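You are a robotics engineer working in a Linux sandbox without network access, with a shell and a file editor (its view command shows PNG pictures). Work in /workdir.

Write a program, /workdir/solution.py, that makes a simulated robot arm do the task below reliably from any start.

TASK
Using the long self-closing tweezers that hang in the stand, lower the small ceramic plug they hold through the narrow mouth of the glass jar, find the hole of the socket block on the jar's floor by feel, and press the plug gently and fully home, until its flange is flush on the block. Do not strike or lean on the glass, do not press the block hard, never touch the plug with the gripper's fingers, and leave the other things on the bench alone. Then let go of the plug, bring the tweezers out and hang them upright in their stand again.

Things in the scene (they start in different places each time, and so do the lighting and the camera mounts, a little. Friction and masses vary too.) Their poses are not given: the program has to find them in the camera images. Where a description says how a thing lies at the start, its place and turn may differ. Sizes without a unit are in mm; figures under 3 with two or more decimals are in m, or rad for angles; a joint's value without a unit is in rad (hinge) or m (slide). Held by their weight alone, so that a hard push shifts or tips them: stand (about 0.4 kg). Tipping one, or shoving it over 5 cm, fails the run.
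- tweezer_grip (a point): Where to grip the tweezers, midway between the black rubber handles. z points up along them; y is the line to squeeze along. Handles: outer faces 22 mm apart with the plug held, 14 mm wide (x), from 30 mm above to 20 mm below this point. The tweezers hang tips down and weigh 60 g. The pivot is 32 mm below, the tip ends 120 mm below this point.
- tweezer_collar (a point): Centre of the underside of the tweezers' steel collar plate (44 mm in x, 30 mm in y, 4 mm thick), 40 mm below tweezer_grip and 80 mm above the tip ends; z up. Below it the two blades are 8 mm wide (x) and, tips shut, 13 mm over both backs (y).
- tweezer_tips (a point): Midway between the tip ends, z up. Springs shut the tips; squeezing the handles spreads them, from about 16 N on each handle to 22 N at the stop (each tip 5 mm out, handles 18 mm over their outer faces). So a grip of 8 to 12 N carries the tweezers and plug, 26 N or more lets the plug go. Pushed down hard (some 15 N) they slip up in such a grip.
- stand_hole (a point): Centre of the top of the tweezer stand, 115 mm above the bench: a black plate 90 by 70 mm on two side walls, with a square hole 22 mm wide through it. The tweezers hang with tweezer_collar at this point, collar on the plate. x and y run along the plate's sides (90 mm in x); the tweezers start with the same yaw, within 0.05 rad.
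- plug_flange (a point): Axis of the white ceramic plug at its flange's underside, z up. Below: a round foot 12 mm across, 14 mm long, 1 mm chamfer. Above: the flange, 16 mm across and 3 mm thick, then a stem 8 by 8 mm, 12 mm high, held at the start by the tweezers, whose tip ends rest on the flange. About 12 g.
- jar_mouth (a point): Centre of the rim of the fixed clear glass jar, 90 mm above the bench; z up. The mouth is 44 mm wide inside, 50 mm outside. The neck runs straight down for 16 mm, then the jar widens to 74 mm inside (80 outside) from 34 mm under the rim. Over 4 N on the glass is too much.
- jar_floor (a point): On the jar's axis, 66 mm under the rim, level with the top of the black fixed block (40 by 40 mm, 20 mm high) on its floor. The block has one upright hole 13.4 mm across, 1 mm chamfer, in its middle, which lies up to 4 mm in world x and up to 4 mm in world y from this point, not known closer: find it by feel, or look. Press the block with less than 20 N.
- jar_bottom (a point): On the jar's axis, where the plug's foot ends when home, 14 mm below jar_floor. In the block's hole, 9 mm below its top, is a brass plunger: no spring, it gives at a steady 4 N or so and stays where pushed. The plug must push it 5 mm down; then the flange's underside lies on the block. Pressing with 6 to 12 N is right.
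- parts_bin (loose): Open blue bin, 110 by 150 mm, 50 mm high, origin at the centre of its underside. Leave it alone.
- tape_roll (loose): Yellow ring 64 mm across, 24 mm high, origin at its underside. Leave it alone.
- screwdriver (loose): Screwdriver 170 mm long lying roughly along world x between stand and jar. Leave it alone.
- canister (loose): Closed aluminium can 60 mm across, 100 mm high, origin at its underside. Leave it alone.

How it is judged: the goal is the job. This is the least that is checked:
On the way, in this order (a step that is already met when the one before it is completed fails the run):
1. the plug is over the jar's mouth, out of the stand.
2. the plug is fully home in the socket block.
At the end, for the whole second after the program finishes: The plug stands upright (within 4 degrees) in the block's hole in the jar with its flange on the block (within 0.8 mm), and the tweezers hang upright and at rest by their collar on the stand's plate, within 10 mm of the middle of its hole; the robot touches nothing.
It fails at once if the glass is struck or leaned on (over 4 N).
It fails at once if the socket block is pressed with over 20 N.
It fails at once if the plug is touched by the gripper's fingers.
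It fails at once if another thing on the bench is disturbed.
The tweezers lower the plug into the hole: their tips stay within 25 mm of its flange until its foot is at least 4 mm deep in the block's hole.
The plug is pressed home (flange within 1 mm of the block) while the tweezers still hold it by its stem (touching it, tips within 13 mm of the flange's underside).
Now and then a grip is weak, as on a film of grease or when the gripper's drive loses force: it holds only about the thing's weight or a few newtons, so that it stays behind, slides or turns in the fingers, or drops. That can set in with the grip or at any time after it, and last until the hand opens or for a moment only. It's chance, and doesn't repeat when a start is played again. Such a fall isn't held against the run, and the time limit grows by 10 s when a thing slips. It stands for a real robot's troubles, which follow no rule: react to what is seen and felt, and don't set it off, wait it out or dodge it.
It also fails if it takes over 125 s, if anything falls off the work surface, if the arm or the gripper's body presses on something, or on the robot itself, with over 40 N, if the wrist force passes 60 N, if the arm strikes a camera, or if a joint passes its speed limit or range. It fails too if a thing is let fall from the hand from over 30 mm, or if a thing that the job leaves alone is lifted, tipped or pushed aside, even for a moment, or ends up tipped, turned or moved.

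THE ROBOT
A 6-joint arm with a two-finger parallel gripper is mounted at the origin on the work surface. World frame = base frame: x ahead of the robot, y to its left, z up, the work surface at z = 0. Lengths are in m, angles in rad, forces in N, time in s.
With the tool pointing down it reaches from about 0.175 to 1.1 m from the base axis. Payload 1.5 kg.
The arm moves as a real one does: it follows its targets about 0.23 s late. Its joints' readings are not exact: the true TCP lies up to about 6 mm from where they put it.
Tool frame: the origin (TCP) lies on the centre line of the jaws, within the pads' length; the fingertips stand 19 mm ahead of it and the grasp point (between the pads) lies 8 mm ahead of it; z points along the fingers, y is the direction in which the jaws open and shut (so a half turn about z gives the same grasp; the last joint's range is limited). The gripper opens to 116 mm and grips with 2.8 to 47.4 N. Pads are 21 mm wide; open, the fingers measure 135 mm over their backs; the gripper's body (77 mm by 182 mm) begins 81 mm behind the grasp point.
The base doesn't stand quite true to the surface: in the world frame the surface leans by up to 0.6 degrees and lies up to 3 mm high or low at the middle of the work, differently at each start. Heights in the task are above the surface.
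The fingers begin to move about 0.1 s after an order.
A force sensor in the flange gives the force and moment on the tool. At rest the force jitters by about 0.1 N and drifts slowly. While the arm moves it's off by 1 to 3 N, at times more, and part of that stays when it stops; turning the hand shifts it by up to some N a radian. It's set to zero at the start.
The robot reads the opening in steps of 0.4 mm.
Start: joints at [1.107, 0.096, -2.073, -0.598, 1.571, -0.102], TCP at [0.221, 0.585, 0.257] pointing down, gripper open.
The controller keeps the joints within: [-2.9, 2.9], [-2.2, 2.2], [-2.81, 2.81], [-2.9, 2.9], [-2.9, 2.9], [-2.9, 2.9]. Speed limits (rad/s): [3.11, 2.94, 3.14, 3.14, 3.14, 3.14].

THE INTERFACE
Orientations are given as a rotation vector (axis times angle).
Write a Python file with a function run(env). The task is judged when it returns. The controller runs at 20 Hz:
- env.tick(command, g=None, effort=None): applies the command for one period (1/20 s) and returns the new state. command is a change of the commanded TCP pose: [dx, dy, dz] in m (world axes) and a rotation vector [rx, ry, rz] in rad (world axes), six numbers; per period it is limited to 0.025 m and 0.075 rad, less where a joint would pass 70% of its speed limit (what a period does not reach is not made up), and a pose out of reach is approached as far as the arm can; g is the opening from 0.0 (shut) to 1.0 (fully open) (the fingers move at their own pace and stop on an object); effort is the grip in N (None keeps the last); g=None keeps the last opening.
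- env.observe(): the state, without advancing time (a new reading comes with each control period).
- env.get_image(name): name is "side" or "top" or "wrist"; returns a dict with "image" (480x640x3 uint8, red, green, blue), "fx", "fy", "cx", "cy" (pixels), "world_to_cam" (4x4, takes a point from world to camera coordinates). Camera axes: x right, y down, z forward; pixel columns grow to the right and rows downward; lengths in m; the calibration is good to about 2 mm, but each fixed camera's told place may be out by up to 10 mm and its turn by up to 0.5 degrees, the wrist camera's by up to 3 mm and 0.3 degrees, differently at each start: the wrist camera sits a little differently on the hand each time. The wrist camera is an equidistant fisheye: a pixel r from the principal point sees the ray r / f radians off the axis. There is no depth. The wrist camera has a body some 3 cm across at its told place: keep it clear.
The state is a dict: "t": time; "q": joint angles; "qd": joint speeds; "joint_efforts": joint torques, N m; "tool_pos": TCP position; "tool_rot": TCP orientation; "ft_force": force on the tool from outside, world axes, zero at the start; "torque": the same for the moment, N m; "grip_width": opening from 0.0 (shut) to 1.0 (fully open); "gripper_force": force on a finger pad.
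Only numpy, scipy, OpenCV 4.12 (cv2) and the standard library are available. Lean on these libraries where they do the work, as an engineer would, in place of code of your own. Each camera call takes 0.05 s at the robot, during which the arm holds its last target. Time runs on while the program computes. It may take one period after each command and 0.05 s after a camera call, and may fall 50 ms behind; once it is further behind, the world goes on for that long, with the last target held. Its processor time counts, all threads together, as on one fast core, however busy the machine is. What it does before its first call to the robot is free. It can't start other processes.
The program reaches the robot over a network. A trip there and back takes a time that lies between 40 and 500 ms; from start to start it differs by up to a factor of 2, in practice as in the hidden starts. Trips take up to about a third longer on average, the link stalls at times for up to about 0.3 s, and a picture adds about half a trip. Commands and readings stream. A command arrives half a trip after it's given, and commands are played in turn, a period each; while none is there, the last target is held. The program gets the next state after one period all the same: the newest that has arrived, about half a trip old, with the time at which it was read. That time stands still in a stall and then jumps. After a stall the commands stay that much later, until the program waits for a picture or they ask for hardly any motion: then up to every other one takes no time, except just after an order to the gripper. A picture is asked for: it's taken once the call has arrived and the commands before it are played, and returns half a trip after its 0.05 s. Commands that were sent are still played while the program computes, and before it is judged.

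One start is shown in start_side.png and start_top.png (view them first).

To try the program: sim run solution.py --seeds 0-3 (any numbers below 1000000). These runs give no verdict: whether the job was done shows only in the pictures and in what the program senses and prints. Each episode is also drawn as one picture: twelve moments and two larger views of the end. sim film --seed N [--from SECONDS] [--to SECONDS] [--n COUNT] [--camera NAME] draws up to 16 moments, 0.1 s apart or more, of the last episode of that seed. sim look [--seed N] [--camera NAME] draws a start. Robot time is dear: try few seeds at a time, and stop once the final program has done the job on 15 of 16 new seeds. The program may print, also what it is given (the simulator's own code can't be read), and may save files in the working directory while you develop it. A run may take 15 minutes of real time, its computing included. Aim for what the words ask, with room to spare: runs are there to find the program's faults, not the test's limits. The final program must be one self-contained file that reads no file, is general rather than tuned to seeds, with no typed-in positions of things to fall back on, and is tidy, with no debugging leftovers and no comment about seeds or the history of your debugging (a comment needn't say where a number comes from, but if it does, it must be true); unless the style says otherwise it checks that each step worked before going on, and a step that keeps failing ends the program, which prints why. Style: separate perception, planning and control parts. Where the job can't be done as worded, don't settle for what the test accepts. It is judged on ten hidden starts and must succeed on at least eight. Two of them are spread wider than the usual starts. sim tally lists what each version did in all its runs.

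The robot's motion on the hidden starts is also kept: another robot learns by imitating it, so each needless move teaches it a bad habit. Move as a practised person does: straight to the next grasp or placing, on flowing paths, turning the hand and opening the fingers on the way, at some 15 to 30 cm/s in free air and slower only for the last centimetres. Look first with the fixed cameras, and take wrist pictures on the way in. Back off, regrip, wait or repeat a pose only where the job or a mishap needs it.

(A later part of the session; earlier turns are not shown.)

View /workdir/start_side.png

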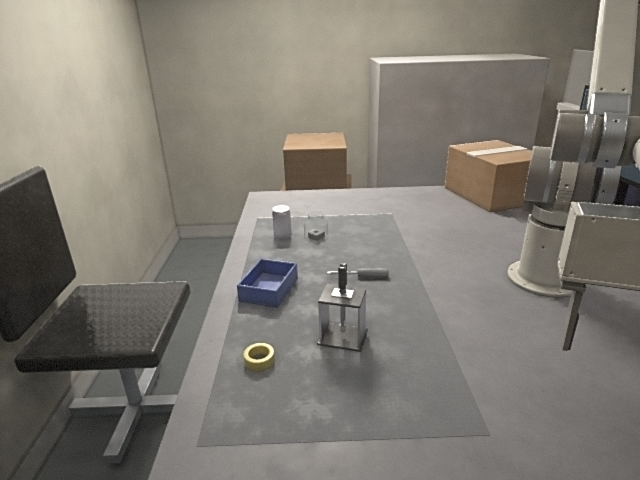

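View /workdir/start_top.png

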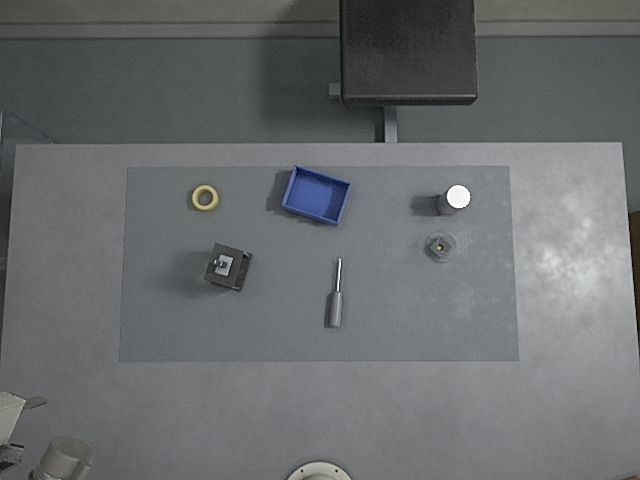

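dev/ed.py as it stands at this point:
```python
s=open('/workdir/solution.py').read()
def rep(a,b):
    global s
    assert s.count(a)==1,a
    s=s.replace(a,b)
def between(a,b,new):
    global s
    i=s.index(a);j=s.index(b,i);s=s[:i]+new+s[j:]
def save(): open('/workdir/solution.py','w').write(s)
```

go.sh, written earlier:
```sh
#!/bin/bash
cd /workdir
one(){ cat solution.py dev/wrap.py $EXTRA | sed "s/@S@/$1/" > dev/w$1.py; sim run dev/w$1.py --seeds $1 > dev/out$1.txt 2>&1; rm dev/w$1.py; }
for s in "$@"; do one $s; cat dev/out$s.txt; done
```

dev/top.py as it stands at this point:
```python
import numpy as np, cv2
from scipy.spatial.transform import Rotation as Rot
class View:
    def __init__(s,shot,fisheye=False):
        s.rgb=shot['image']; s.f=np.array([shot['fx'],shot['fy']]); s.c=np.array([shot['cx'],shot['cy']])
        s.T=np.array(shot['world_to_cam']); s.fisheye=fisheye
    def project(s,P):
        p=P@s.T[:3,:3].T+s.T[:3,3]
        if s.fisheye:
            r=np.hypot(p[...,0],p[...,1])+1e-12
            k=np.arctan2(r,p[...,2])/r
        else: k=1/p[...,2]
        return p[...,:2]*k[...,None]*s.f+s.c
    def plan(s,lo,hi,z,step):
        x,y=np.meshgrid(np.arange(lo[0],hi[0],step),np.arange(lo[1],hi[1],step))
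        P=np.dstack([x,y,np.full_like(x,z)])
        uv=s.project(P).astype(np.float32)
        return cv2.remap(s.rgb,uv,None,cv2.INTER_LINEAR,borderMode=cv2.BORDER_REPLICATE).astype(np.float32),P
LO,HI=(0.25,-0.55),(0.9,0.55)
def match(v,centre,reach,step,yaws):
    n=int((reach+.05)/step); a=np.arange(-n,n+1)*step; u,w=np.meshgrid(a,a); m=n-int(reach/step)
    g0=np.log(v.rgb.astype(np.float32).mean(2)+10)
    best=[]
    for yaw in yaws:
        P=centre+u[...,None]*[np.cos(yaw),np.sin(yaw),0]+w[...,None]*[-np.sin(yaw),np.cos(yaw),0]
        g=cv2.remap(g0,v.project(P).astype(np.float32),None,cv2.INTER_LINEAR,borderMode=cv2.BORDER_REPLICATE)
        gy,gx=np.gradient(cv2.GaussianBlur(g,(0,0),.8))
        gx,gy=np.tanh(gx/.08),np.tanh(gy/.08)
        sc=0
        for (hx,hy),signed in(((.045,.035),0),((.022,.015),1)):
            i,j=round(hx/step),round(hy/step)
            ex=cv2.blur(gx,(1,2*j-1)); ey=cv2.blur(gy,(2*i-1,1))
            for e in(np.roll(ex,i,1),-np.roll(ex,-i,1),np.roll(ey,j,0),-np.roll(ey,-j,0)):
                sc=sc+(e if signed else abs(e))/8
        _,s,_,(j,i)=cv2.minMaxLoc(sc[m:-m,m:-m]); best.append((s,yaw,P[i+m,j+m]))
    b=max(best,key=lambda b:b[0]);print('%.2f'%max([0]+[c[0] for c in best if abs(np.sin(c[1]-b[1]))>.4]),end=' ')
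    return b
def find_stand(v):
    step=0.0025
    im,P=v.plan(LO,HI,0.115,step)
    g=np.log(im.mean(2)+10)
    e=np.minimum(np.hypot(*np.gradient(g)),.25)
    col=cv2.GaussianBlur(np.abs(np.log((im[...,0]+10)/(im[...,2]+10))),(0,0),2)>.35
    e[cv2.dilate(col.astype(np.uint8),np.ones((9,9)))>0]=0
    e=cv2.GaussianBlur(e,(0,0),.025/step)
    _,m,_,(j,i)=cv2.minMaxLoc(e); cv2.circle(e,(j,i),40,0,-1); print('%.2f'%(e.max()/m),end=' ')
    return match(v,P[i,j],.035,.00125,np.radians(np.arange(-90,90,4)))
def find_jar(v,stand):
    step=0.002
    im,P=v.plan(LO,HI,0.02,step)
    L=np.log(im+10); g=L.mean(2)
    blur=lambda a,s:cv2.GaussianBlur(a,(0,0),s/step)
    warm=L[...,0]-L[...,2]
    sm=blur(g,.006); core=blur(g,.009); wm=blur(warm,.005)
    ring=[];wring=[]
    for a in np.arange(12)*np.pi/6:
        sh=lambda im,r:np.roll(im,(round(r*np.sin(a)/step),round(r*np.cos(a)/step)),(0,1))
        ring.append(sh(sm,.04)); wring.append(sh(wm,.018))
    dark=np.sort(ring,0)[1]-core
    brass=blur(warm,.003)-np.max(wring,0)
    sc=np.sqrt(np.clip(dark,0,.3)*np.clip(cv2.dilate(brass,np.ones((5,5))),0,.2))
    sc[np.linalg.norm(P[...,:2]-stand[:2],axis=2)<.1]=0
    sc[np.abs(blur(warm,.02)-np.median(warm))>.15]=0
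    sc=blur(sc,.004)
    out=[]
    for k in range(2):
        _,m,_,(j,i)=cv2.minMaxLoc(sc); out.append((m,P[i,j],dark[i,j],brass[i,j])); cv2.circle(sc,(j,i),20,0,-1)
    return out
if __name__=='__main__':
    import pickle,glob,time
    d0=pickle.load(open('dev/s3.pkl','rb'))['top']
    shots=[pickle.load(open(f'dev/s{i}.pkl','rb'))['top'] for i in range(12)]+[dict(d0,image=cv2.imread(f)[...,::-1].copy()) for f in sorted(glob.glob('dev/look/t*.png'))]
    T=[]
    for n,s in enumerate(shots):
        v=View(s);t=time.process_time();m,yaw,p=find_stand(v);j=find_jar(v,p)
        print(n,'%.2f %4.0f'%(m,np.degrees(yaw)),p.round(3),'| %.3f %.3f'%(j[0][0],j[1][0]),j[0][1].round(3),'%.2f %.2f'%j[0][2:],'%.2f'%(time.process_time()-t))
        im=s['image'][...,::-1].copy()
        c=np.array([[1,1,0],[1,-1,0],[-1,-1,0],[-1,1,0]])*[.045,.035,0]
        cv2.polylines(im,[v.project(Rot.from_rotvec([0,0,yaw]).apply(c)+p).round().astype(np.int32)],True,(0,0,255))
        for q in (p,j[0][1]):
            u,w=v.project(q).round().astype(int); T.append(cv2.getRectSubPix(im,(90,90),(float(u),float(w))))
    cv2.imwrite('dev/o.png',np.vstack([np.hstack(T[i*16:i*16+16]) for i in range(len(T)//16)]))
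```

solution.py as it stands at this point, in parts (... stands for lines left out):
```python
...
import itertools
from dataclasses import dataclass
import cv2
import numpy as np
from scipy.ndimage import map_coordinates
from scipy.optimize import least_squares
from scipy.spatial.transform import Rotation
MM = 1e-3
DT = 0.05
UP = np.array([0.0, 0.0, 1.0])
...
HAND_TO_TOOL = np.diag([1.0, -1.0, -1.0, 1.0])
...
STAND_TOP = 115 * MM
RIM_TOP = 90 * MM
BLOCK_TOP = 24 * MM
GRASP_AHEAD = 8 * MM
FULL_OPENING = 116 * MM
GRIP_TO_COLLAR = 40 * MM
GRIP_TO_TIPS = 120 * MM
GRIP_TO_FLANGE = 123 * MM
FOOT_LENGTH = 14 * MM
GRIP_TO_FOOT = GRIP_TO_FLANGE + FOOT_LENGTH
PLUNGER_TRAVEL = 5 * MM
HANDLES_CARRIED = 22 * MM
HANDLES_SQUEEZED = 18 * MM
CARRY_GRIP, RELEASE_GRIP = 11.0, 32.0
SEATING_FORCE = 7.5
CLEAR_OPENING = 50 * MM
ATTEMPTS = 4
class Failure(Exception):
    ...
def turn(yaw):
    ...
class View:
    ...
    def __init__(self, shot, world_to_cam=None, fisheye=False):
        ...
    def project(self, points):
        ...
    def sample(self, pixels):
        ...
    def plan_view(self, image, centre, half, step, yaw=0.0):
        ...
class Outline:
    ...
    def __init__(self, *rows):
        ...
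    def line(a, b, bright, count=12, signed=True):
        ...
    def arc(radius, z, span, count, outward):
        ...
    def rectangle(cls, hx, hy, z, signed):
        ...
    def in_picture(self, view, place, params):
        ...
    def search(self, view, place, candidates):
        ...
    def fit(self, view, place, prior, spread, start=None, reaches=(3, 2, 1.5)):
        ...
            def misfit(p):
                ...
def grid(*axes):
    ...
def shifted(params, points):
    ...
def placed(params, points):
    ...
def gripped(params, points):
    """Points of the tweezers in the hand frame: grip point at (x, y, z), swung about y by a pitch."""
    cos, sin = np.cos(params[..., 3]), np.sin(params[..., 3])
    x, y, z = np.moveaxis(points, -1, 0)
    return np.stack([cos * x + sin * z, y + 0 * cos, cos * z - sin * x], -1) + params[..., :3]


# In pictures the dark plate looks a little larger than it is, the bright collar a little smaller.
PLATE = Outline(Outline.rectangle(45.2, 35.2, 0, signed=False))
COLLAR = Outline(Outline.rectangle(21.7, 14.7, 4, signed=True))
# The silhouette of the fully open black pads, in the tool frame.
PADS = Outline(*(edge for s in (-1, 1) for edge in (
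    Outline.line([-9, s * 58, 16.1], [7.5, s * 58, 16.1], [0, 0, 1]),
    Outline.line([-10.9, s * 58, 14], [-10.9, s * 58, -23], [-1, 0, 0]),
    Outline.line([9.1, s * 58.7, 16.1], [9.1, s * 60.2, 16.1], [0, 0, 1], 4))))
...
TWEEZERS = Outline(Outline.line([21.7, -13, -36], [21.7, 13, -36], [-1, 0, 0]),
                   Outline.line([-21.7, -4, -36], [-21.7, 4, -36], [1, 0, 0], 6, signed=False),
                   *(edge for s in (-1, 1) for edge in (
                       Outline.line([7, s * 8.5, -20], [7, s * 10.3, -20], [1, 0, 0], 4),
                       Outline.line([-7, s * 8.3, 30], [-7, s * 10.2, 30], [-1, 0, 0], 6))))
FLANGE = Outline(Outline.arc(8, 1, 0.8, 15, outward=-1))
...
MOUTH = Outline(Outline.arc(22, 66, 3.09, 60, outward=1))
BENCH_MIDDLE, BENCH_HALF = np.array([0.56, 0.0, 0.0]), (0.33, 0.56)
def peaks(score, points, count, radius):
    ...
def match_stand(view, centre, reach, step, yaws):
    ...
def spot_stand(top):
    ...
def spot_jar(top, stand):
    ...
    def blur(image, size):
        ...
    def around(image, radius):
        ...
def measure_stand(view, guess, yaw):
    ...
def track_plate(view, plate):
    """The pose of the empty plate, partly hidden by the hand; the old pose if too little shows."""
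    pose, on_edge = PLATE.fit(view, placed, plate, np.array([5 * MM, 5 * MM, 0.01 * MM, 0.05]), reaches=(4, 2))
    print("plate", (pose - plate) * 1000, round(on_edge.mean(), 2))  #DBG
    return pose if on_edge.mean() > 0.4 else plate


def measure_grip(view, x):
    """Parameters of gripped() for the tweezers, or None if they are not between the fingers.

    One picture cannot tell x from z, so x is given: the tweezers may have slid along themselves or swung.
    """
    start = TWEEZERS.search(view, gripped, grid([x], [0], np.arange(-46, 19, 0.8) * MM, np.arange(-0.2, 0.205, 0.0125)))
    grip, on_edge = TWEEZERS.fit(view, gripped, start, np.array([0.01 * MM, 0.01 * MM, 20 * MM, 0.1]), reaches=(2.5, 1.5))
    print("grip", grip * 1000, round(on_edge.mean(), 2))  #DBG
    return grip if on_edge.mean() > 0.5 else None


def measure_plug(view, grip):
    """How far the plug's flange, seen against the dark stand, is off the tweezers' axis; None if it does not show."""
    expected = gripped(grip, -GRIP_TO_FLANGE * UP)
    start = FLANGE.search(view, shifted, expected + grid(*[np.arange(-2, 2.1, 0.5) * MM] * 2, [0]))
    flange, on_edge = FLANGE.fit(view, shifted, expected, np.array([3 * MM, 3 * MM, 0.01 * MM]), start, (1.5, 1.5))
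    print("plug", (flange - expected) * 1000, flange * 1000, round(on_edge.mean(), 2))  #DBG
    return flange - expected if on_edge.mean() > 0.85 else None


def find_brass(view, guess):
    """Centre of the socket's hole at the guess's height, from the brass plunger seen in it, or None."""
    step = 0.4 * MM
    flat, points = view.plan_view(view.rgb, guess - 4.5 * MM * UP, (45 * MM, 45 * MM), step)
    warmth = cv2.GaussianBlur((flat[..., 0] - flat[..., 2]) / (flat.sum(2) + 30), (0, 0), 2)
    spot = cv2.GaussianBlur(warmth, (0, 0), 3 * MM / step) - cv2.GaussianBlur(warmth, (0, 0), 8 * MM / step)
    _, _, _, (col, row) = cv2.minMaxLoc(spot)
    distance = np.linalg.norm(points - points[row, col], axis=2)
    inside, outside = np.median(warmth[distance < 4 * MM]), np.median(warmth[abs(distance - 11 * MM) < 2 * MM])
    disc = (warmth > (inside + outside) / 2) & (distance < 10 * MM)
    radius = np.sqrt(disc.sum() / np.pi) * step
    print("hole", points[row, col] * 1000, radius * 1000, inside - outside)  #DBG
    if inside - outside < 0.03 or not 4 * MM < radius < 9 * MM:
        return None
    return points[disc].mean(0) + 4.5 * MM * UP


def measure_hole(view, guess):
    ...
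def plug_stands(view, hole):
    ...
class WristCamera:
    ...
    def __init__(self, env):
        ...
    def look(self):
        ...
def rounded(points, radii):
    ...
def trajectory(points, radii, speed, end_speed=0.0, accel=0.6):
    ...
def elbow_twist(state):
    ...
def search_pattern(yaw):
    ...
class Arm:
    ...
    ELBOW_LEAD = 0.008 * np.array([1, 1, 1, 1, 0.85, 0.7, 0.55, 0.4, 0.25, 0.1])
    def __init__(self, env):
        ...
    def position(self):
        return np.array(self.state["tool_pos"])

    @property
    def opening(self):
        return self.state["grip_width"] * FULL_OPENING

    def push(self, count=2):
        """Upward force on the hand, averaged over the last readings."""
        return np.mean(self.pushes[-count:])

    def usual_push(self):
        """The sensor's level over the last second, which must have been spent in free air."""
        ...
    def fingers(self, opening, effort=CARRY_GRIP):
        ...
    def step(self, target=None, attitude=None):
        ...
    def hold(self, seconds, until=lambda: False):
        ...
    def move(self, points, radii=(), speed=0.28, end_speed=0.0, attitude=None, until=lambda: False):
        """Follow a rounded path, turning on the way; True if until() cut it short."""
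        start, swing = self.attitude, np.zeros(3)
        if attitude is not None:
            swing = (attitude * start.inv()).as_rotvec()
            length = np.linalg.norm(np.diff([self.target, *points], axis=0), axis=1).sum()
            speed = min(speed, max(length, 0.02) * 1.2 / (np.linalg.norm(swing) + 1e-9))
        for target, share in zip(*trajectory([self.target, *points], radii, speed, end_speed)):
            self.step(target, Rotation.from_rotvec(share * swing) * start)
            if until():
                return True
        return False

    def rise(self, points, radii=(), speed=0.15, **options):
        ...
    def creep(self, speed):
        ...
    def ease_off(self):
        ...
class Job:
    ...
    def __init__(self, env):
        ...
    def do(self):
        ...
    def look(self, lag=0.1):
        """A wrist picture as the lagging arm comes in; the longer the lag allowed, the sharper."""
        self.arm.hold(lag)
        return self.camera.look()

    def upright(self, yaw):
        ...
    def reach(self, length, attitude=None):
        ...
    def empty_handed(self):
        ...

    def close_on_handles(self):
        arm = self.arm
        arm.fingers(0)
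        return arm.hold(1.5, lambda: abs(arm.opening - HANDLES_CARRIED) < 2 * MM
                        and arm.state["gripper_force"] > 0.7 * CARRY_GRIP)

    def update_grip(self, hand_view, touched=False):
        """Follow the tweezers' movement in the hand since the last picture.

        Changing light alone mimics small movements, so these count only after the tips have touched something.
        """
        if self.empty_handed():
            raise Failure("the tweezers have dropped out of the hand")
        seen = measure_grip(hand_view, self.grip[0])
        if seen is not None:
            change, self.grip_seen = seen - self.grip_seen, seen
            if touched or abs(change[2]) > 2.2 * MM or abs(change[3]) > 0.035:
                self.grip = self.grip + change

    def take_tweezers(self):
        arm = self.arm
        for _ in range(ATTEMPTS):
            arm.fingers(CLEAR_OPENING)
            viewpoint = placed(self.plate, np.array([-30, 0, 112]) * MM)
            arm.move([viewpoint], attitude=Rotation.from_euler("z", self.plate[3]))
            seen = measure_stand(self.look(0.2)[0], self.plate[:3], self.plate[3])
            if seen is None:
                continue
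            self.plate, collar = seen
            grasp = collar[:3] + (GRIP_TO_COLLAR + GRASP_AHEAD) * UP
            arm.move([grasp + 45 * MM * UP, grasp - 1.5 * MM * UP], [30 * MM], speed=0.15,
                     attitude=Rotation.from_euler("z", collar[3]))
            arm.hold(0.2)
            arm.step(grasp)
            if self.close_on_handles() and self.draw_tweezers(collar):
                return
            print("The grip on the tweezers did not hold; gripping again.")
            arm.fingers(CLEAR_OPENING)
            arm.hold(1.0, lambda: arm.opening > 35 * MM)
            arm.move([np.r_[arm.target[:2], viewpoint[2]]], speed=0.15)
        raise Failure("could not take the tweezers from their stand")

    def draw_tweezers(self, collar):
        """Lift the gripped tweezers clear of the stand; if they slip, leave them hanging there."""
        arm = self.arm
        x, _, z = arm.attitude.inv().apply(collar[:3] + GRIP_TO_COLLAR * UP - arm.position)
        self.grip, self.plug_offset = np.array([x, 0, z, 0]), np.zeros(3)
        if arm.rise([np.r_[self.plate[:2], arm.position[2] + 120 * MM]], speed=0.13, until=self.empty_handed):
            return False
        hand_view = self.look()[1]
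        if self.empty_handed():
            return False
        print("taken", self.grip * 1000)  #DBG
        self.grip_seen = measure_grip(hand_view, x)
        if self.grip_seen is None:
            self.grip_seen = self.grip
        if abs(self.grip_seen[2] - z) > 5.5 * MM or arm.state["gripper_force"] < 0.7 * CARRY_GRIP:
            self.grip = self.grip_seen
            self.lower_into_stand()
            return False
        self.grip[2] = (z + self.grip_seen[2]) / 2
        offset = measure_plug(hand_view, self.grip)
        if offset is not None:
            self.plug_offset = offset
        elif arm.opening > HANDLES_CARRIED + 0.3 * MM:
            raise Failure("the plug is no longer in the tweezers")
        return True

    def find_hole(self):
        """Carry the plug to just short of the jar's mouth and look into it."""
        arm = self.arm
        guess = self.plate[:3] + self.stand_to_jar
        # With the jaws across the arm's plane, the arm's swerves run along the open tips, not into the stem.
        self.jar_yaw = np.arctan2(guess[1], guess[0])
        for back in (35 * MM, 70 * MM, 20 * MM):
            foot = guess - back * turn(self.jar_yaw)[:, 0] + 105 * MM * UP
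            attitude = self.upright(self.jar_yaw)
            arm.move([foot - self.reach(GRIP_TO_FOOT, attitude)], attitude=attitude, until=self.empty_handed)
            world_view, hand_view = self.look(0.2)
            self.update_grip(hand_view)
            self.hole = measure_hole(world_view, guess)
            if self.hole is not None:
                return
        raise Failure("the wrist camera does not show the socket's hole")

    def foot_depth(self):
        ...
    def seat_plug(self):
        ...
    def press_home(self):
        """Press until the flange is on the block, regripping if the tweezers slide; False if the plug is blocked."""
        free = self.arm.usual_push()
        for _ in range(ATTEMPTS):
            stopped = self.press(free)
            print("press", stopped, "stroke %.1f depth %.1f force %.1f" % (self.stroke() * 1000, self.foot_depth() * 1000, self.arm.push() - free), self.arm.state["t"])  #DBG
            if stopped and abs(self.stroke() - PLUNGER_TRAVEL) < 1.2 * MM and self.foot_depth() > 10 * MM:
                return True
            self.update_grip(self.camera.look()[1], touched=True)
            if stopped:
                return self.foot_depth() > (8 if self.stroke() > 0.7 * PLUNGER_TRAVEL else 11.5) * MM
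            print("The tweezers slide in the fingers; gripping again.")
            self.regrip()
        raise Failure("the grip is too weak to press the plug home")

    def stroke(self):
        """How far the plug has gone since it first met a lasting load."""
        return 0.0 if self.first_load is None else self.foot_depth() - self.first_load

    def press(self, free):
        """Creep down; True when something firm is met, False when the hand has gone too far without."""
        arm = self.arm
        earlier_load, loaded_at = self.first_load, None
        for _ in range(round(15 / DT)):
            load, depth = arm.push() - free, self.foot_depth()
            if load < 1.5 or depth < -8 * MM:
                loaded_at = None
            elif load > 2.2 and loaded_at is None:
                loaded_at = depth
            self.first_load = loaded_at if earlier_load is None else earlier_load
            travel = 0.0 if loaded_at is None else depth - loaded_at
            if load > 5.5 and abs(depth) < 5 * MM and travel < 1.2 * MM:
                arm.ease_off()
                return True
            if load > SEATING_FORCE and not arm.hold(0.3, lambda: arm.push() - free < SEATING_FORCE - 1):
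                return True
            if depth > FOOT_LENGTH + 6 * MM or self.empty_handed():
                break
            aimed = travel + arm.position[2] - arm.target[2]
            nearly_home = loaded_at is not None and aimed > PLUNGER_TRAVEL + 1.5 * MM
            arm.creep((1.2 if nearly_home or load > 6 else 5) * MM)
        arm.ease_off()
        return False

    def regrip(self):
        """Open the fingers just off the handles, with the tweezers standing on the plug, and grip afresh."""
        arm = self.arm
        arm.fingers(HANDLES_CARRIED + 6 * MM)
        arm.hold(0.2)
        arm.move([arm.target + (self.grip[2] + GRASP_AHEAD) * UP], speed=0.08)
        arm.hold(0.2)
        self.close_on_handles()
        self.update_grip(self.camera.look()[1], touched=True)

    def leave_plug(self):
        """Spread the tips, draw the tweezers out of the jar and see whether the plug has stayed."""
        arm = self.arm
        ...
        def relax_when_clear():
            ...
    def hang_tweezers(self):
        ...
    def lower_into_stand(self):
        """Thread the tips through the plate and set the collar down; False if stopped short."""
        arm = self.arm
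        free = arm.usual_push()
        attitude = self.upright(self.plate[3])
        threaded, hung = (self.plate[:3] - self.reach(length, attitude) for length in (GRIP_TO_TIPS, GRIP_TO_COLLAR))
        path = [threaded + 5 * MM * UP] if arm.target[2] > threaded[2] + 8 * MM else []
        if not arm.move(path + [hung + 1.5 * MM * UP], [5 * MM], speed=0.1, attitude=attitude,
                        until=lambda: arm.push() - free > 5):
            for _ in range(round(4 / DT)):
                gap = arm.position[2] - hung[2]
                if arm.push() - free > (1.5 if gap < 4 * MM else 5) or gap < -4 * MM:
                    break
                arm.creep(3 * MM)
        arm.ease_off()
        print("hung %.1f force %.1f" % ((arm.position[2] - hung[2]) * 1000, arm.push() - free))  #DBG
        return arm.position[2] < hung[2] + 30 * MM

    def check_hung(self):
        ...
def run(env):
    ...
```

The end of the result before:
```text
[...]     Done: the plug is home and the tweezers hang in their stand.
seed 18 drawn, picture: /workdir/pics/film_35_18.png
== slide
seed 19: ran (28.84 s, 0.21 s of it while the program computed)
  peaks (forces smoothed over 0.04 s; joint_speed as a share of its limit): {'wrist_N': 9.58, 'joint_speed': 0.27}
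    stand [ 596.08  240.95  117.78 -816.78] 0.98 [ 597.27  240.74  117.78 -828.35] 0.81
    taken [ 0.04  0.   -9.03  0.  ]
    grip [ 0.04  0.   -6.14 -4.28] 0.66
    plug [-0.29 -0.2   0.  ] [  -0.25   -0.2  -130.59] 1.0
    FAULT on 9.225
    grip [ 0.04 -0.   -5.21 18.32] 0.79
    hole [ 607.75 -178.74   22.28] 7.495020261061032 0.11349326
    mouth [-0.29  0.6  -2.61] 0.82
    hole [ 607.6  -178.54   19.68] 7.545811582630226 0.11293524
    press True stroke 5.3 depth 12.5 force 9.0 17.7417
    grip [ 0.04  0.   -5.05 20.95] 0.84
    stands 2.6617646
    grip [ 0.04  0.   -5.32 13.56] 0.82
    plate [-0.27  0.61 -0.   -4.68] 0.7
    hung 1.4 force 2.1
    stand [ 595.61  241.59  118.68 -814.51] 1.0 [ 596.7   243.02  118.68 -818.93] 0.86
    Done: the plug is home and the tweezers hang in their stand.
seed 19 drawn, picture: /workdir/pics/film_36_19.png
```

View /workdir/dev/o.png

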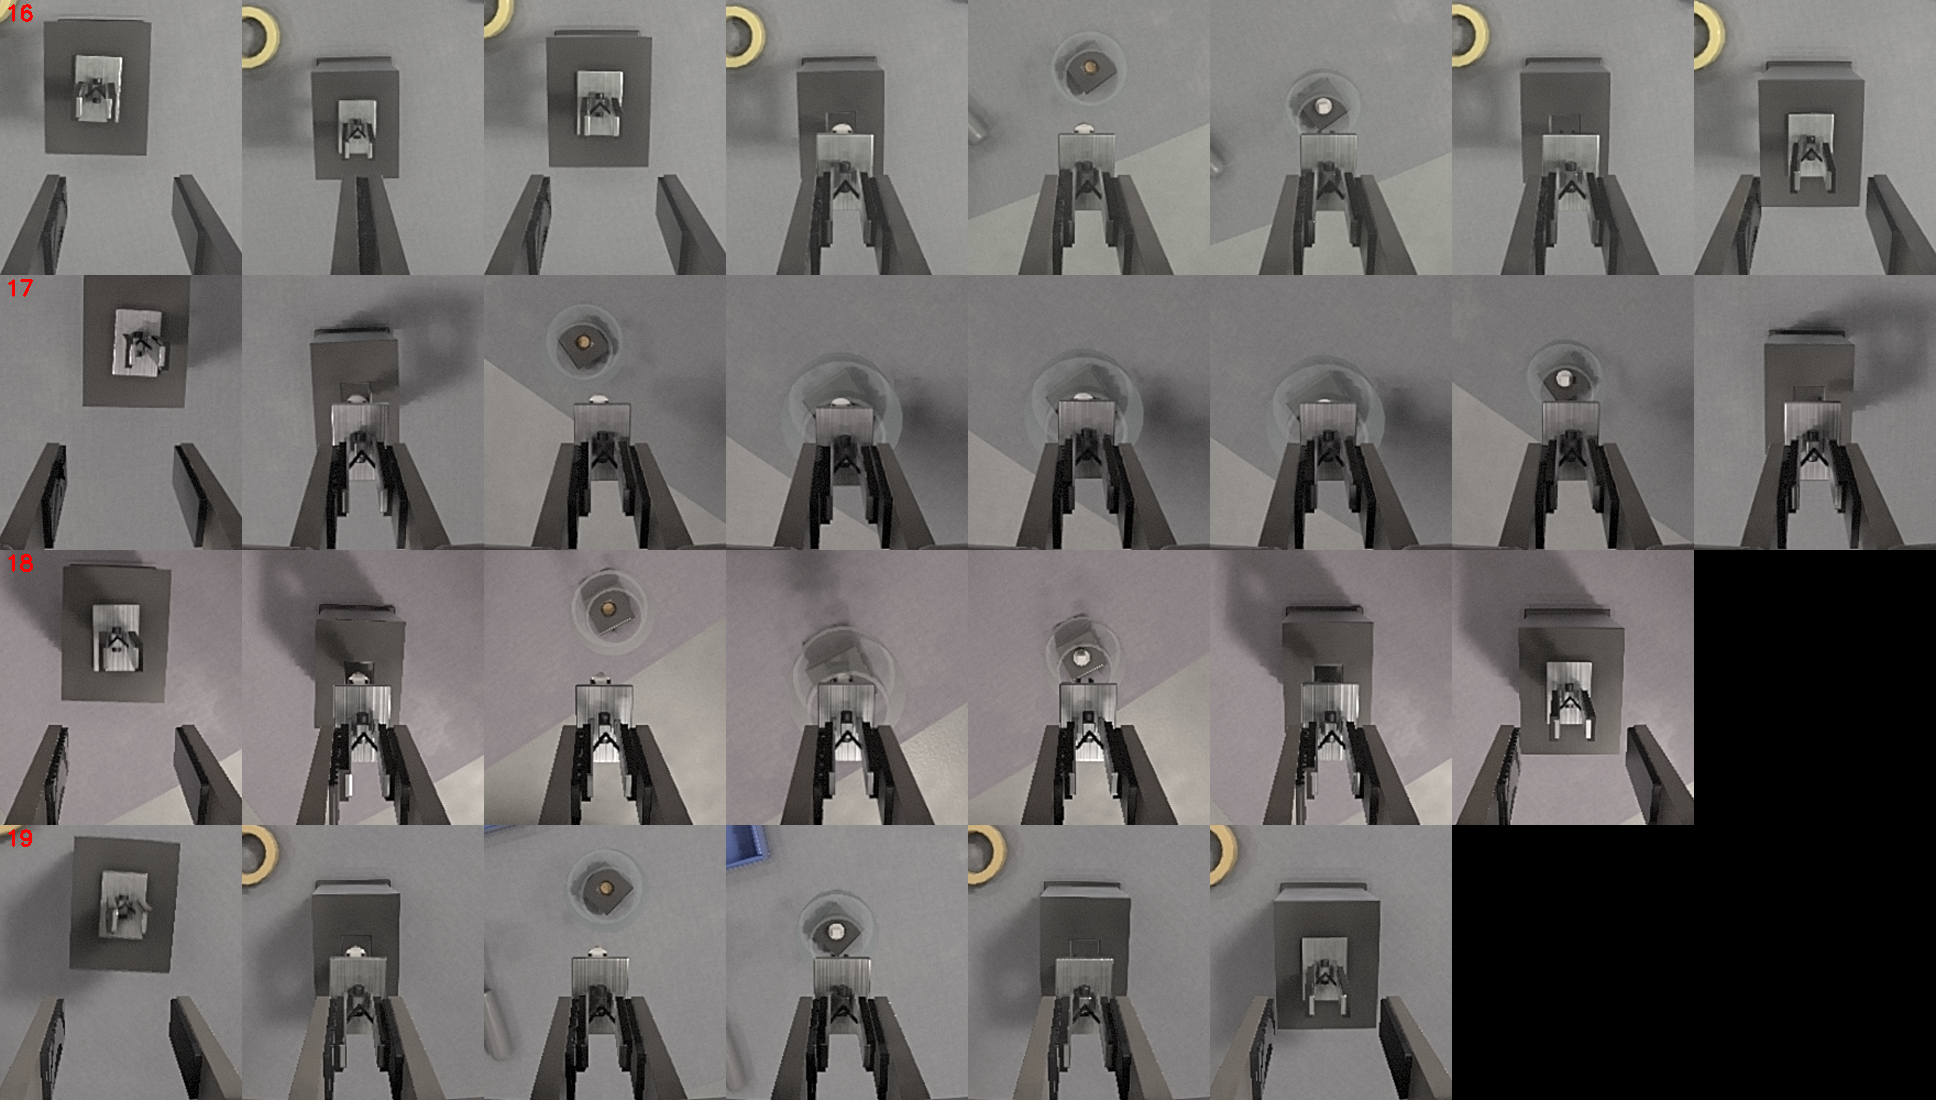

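```bash
cd /workdir/dev; python3 - <<'E'
from ed import *
between("def measure_grip","def measure_plug",'''def measure_grip(view, x=None, z=None):
    """Parameters of gripped() for the tweezers, or None if they are not between the fingers.

    One picture cannot tell x from z, so one of the two has to be given.
    """
    xs = np.arange(-8, 8.1, 0.4) * MM if x is None else [x]
    zs = np.arange(-46, 19, 0.8) * MM if z is None else [z]
    start = TWEEZERS.search(view, gripped, grid(xs, [0], zs, np.arange(-0.2, 0.205, 0.0125)))
    spread = np.array([20 * MM if x is None else FIXED, FIXED, 20 * MM if z is None else FIXED, 0.1])
    grip, on_edge = TWEEZERS.fit(view, gripped, start, spread, reaches=(2.5, 1.5))
    print("grip", grip * 1000, round(on_edge.mean(), 2))  #DBG
    return grip if on_edge.mean() > 0.5 else None


''')
s_=open('/workdir/solution.py').read()
import ed
ed.s=ed.s.replace("0.01 * MM","FIXED")
rep("PLATE = Outline(Outline.rect","PLATE = Outline(Outline.rect")
rep("# In pictures the dark plate","FIXED = 0.01 * MM  # the spread that keeps a length at its prior in a fit\n# In pictures the dark plate")
between("    def update_grip","    def take_tweezers",'''    def update_grip(self, hand_view, touched=False, risen=None):
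        """Follow the tweezers' movement in the hand since the last picture; returns how far they slid up.

        Changing light alone mimics small movements, so these count only after the tips have touched something.
        After a regrip, risen is how far the open hand moved up along them.
        """
        if self.empty_handed():
            raise Failure("the tweezers have dropped out of the hand")
        if risen is None:
            seen = measure_grip(hand_view, x=self.grip_seen[0])
        else:
            seen = measure_grip(hand_view, z=self.grip_seen[2] - risen)
        if seen is None:
            seen = self.grip_seen - [0, 0, risen or 0, 0]
        change, self.grip_seen = seen - self.grip_seen, seen
        if touched or abs(change[2]) > 2.2 * MM or abs(change[3]) > 0.035:
            self.grip = self.grip + change
        return change[2]

''')
rep("measure_grip(hand_view, x)\n","measure_grip(hand_view, x=x)\n")
rep("            self.grip_seen = self.grip\n","            self.grip_seen = self.grip.copy()\n")
rep("""        self.arm.hold(lag)
        return self.camera.look()""","""        self.arm.hold(lag)
        views = self.camera.look()
        self.arm.refresh()
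        return views""")
rep("    def push(self,","""    def refresh(self):
        self.state = self.env.observe()

    def push(self,""")
rep("""            self.update_grip(self.camera.look()[1], touched=True)
            if stopped:
                return self.foot_depth() > (8 if self.stroke() > 0.7 * PLUNGER_TRAVEL else 11.5) * MM
            print("The tweezers slide in the fingers; gripping again.")
            self.regrip()
""","""            slid = self.update_grip(self.look(0)[1], touched=True)
            if stopped:
                return self.foot_depth() > (8 if self.stroke() > 0.7 * PLUNGER_TRAVEL else 11.5) * MM
            if slid > 1.5 * MM:
                print("The tweezers slide in the fingers; gripping again.")
                self.regrip()
            else:
                limit += 3 * MM
""")
rep("""        free = self.arm.usual_push()
        for _ in range(ATTEMPTS):
            stopped = self.press(free)""","""        free, limit = self.arm.usual_push(), FOOT_LENGTH + 4.5 * MM
        for _ in range(ATTEMPTS):
            stopped = self.press(free, limit)""")
rep("def press(self, free):","def press(self, free, limit):")
rep("False when the hand has gone too far without.","False when the depth limit is reached without.")
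rep("depth > FOOT_LENGTH + 6 * MM or","depth > limit or")
rep("""        arm.fingers(HANDLES_CARRIED + 6 * MM)
""","""        before = arm.position[2]
        arm.fingers(HANDLES_CARRIED + 6 * MM)
""")
rep("""        self.close_on_handles()
        self.update_grip(self.camera.look()[1], touched=True)""","""        self.close_on_handles()
        self.update_grip(self.look(0)[1], touched=True, risen=arm.position[2] - before)""")
rep("until=lambda: arm.push() - free > 5):","until=lambda: arm.push() - free > 5 or self.empty_handed()):")
rep("max(length, 0.02) * 1.2 /","max(length, 0.02) * 0.9 /")
rep("Rotation.from_rotvec(share * swing)","Rotation.from_rotvec(share ** 2 * (3 - 2 * share) * swing)")
rep("    _, _, _, (col, row) = cv2.minMaxLoc(spot)","    near = np.linalg.norm((points - guess)[..., :2], axis=2) < 25 * MM\n    _, _, _, (col, row) = cv2.minMaxLoc(spot, near.astype(np.uint8))")
rep("(45 * MM, 45 * MM), step)","(40 * MM, 40 * MM), step)")
rep("            self.hole = measure_hole(world_view, guess)\n","            self.hole = measure_hole(world_view, guess)\n            print('guess', guess * 1000)  #DBG\n")
save()
E
cd ..; for i in $(seq 200 339); do p=$(sim look --seed $i --camera top | awk '{print $2}'); mv $p dev/look/t$i.png; done
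cat > dev/a.py <<'E'
import pickle,numpy as np,sys,cv2,glob
sys.path.insert(0,'.');import solution;from solution import *
d0=pickle.load(open('dev/s3.pkl','rb'))['top'];T=[];L=[]
ms,pk=solution.match_stand,solution.peaks
rec=[]
def m2(*a): r=ms(*a);rec.append(round(r[0],2));return r
def p2(score,points,count,radius):
    if count==1: rec.append([round(v,3) for v,_ in pk(score,points,2,20)])
    return pk(score,points,count,radius)
solution.match_stand=m2;solution.peaks=p2
for f in sorted(glob.glob('dev/look/t*.png')):
    im=cv2.imread(f);v=View(dict(d0,image=im[...,::-1].copy()));rec.clear()
    try: p,yaw=spot_stand(v);j=spot_jar(v,p)
    except Failure as e: print(f,e,rec);continue
    L.append([*p[:2],yaw,*j[:2]])
    if len(rec)>2 or rec[0]<.65 or rec[-1][0]<.09 or rec[-1][1]>.4*rec[-1][0]: print(f,rec)
    c=np.array([[1,1,0],[1,-1,0],[-1,-1,0],[-1,1,0]])*[.045,.035,0]
    cv2.polylines(im,[v.project(placed(np.r_[p,yaw],c)).round().astype(np.int32)],True,(0,0,255))
    for q in (p,j): T.append(cv2.getRectSubPix(im,(70,70),tuple(v.project(q).tolist())))
print(np.min(L,0),np.max(L,0))
T=T[120:]
cv2.imwrite('dev/o.png',np.vstack([np.hstack(T[i*20:i*20+20]) for i in range(len(T)//20)]))
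E
python3 dev/a.py
f(){ sed "s/@MODE@/$1/;s/@N@/$3/" dev/fault.py > dev/fx.py; echo "== $1"; EXTRA=dev/fx.py dev/go.sh $2 | grep -v -e mount -e '1 run' -e printed; };  f drive 20 0; f reclose 21 0; f slide 22 3
```

View /workdir/dev/o.png

```text
dev/look/t156.png [0.72, [0.077, 0.023]]
dev/look/t221.png the top camera does not show the jar [0.65, [0.009, 0.007]]
dev/look/t234.png [0.63, [0.237, 0.012]]
dev/look/t292.png [0.63, [0.2, 0.029]]
dev/look/t329.png [0.54, [0.219, 0.026]]
[ 0.31721942 -0.37666974 -0.9424778   0.356      -0.376     ] [0.69539505 0.39120714 0.80285146 0.676      0.412     ]
== drive
seed 20: ran (36.14 s, 0.45 s of it while the program computed)
  peaks (forces smoothed over 0.04 s; joint_speed as a share of its limit): {'wrist_N': 9.86, 'joint_speed': 0.22}
    stand [ 462.53  182.86  116.42 -137.69] 0.89 [ 462.43  183.09  116.42 -149.04] 0.84
    taken [-0.55  0.   -8.85  0.  ]
    grip [-0.56  0.   -9.06 -7.25] 0.68
    plug [ 0.98 -0.   -0.  ] [   0.42   -0.   -131.95] 1.0
    FAULT on 9.3667
    grip [-0.56  0.   -8.38  6.7 ] 0.82
    hole [ 588.08 -328.95   20.92] 7.071976337431934 0.10763869
    mouth [-3.76  2.94  4.17] 1.0
    hole [ 588.52 -329.37   25.09] 6.98502250205763 0.107334435
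    guess [ 589.28 -329.75   25.42]
    press False stroke 8.9 depth 18.6 force 6.6 20.275
    grip [-0.56  0.   -4.22 17.48] 0.84
    The tweezers slide in the fingers; gripping again.
    FAULT off 20.275
    grip [ 1.49  0.   -6.82  0.51] 0.82
    press True stroke 5.7 depth 15.4 force 9.6 24.3583
    grip [ 1.49  0.   -6.52 16.62] 0.74
    stands 2.1627908
    grip [ 1.49  0.   -6.94  7.19] 0.84
    plate [-0.17 -0.04 -0.   -2.3 ] 0.7
    hung -0.1 force 2.4
    stand [ 463.05  182.78  117.38 -141.77] 0.95 [ 464.22  183.47  117.38 -148.6 ] 0.83
    Done: the plug is home and the tweezers hang in their stand.
seed 20 drawn, picture: /workdir/pics/film_37_20.png
== reclose
seed 21: ran (34.49 s, 0.26 s of it while the program computed)
  peaks (forces smoothed over 0.04 s; joint_speed as a share of its limit): {'wrist_N': 9.25, 'joint_speed': 0.2}
    stand [ 610.8  -268.08  121.32 -851.23] 0.95 [ 610.56 -268.23  121.32 -814.51] 0.95
    taken [-0.31  0.   -9.06  0.  ]
    grip [-0.31 -0.   -9.71  5.04] 0.82
    plug [-0.16 -0.71  0.  ] [  -0.47   -0.71 -132.39] 1.0
    grip [-0.31 -0.   -9.74  1.29] 0.89
    hole [478.51 390.14  25.82] 7.498417052652166 0.10898836
    mouth [ 2.43  2.89 -0.67] 0.85
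    hole [478.25 390.21  25.15] 7.498417052652166 0.108773604
    guess [479.71 394.54  30.32]
    press True stroke 5.4 depth 15.8 force 9.1 19.4083
    FAULT on 20.0417
    grip [-0.31  0.   -8.14 30.02] 1.0
    stands 0.7413793
    The plug has not stayed in the socket.
    press False stroke 8.2 depth 18.6 force 6.5 30.125
    grip [ -0.31   0.    -4.36 105.64] 0.82
    The tweezers slide in the fingers; gripping again.
    FAULT off 30.125
    Stopped: the tweezers have dropped out of the hand.
seed 21 drawn, picture: /workdir/pics/film_38_21.png
== slide
seed 22: ran (38.48 s, 0.31 s of it while the program computed)
  peaks (forces smoothed over 0.04 s; joint_speed as a share of its limit): {'wrist_N': 11.28, 'joint_speed': 0.17}
    stand [569.56 178.78 115.46 317.09] 0.98 [570.33 179.19 115.46 317.76] 0.89
    taken [-0.87  0.   -9.49  0.  ]
    grip [-0.87 -0.   -9.21 -5.41] 0.76
    plug [ 0.24 -0.08 -0.  ] [  -0.63   -0.08 -132.35] 1.0
    FAULT on 9.775
    grip [ -0.87   0.   -32.64   9.95] 0.79
    hole [ 575.99 -213.76   19.96] 6.7136189855862956 0.1258839
    mouth [-1.66  3.14  3.79] 1.0
    hole [ 576.28 -213.54   23.75] 6.652654100056177 0.1252777
    guess [ 571.99 -212.16   24.46]
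    press False stroke 0.0 depth 18.6 force 0.8 18.6333
    grip [ -0.87   0.   -32.04  28.22] 0.79
    press True stroke -0.0 depth 18.3 force 8.3 19.6083
    grip [ -0.87   0.   -31.94  29.13] 0.76
    grip [ -0.87   0.   -33.17   1.96] 0.82
    stands 0.6891892
    The plug has not stayed in the socket.
    press False stroke 0.6 depth 18.9 force -0.1 30.3167
    grip [ -0.87  -0.   -32.56  16.97] 0.68
    press True stroke 0.6 depth 18.9 force 9.7 34.1833
    grip [ -0.87   0.   -31.76  33.65] 0.76
    grip [ -0.87   0.   -33.06   1.4 ] 0.82
    stands 0.8356164
    The plug has not stayed in the socket.
    Stopped: could not leave the plug in the socket.
seed 22 drawn, picture: /workdir/pics/film_39_22.png
```

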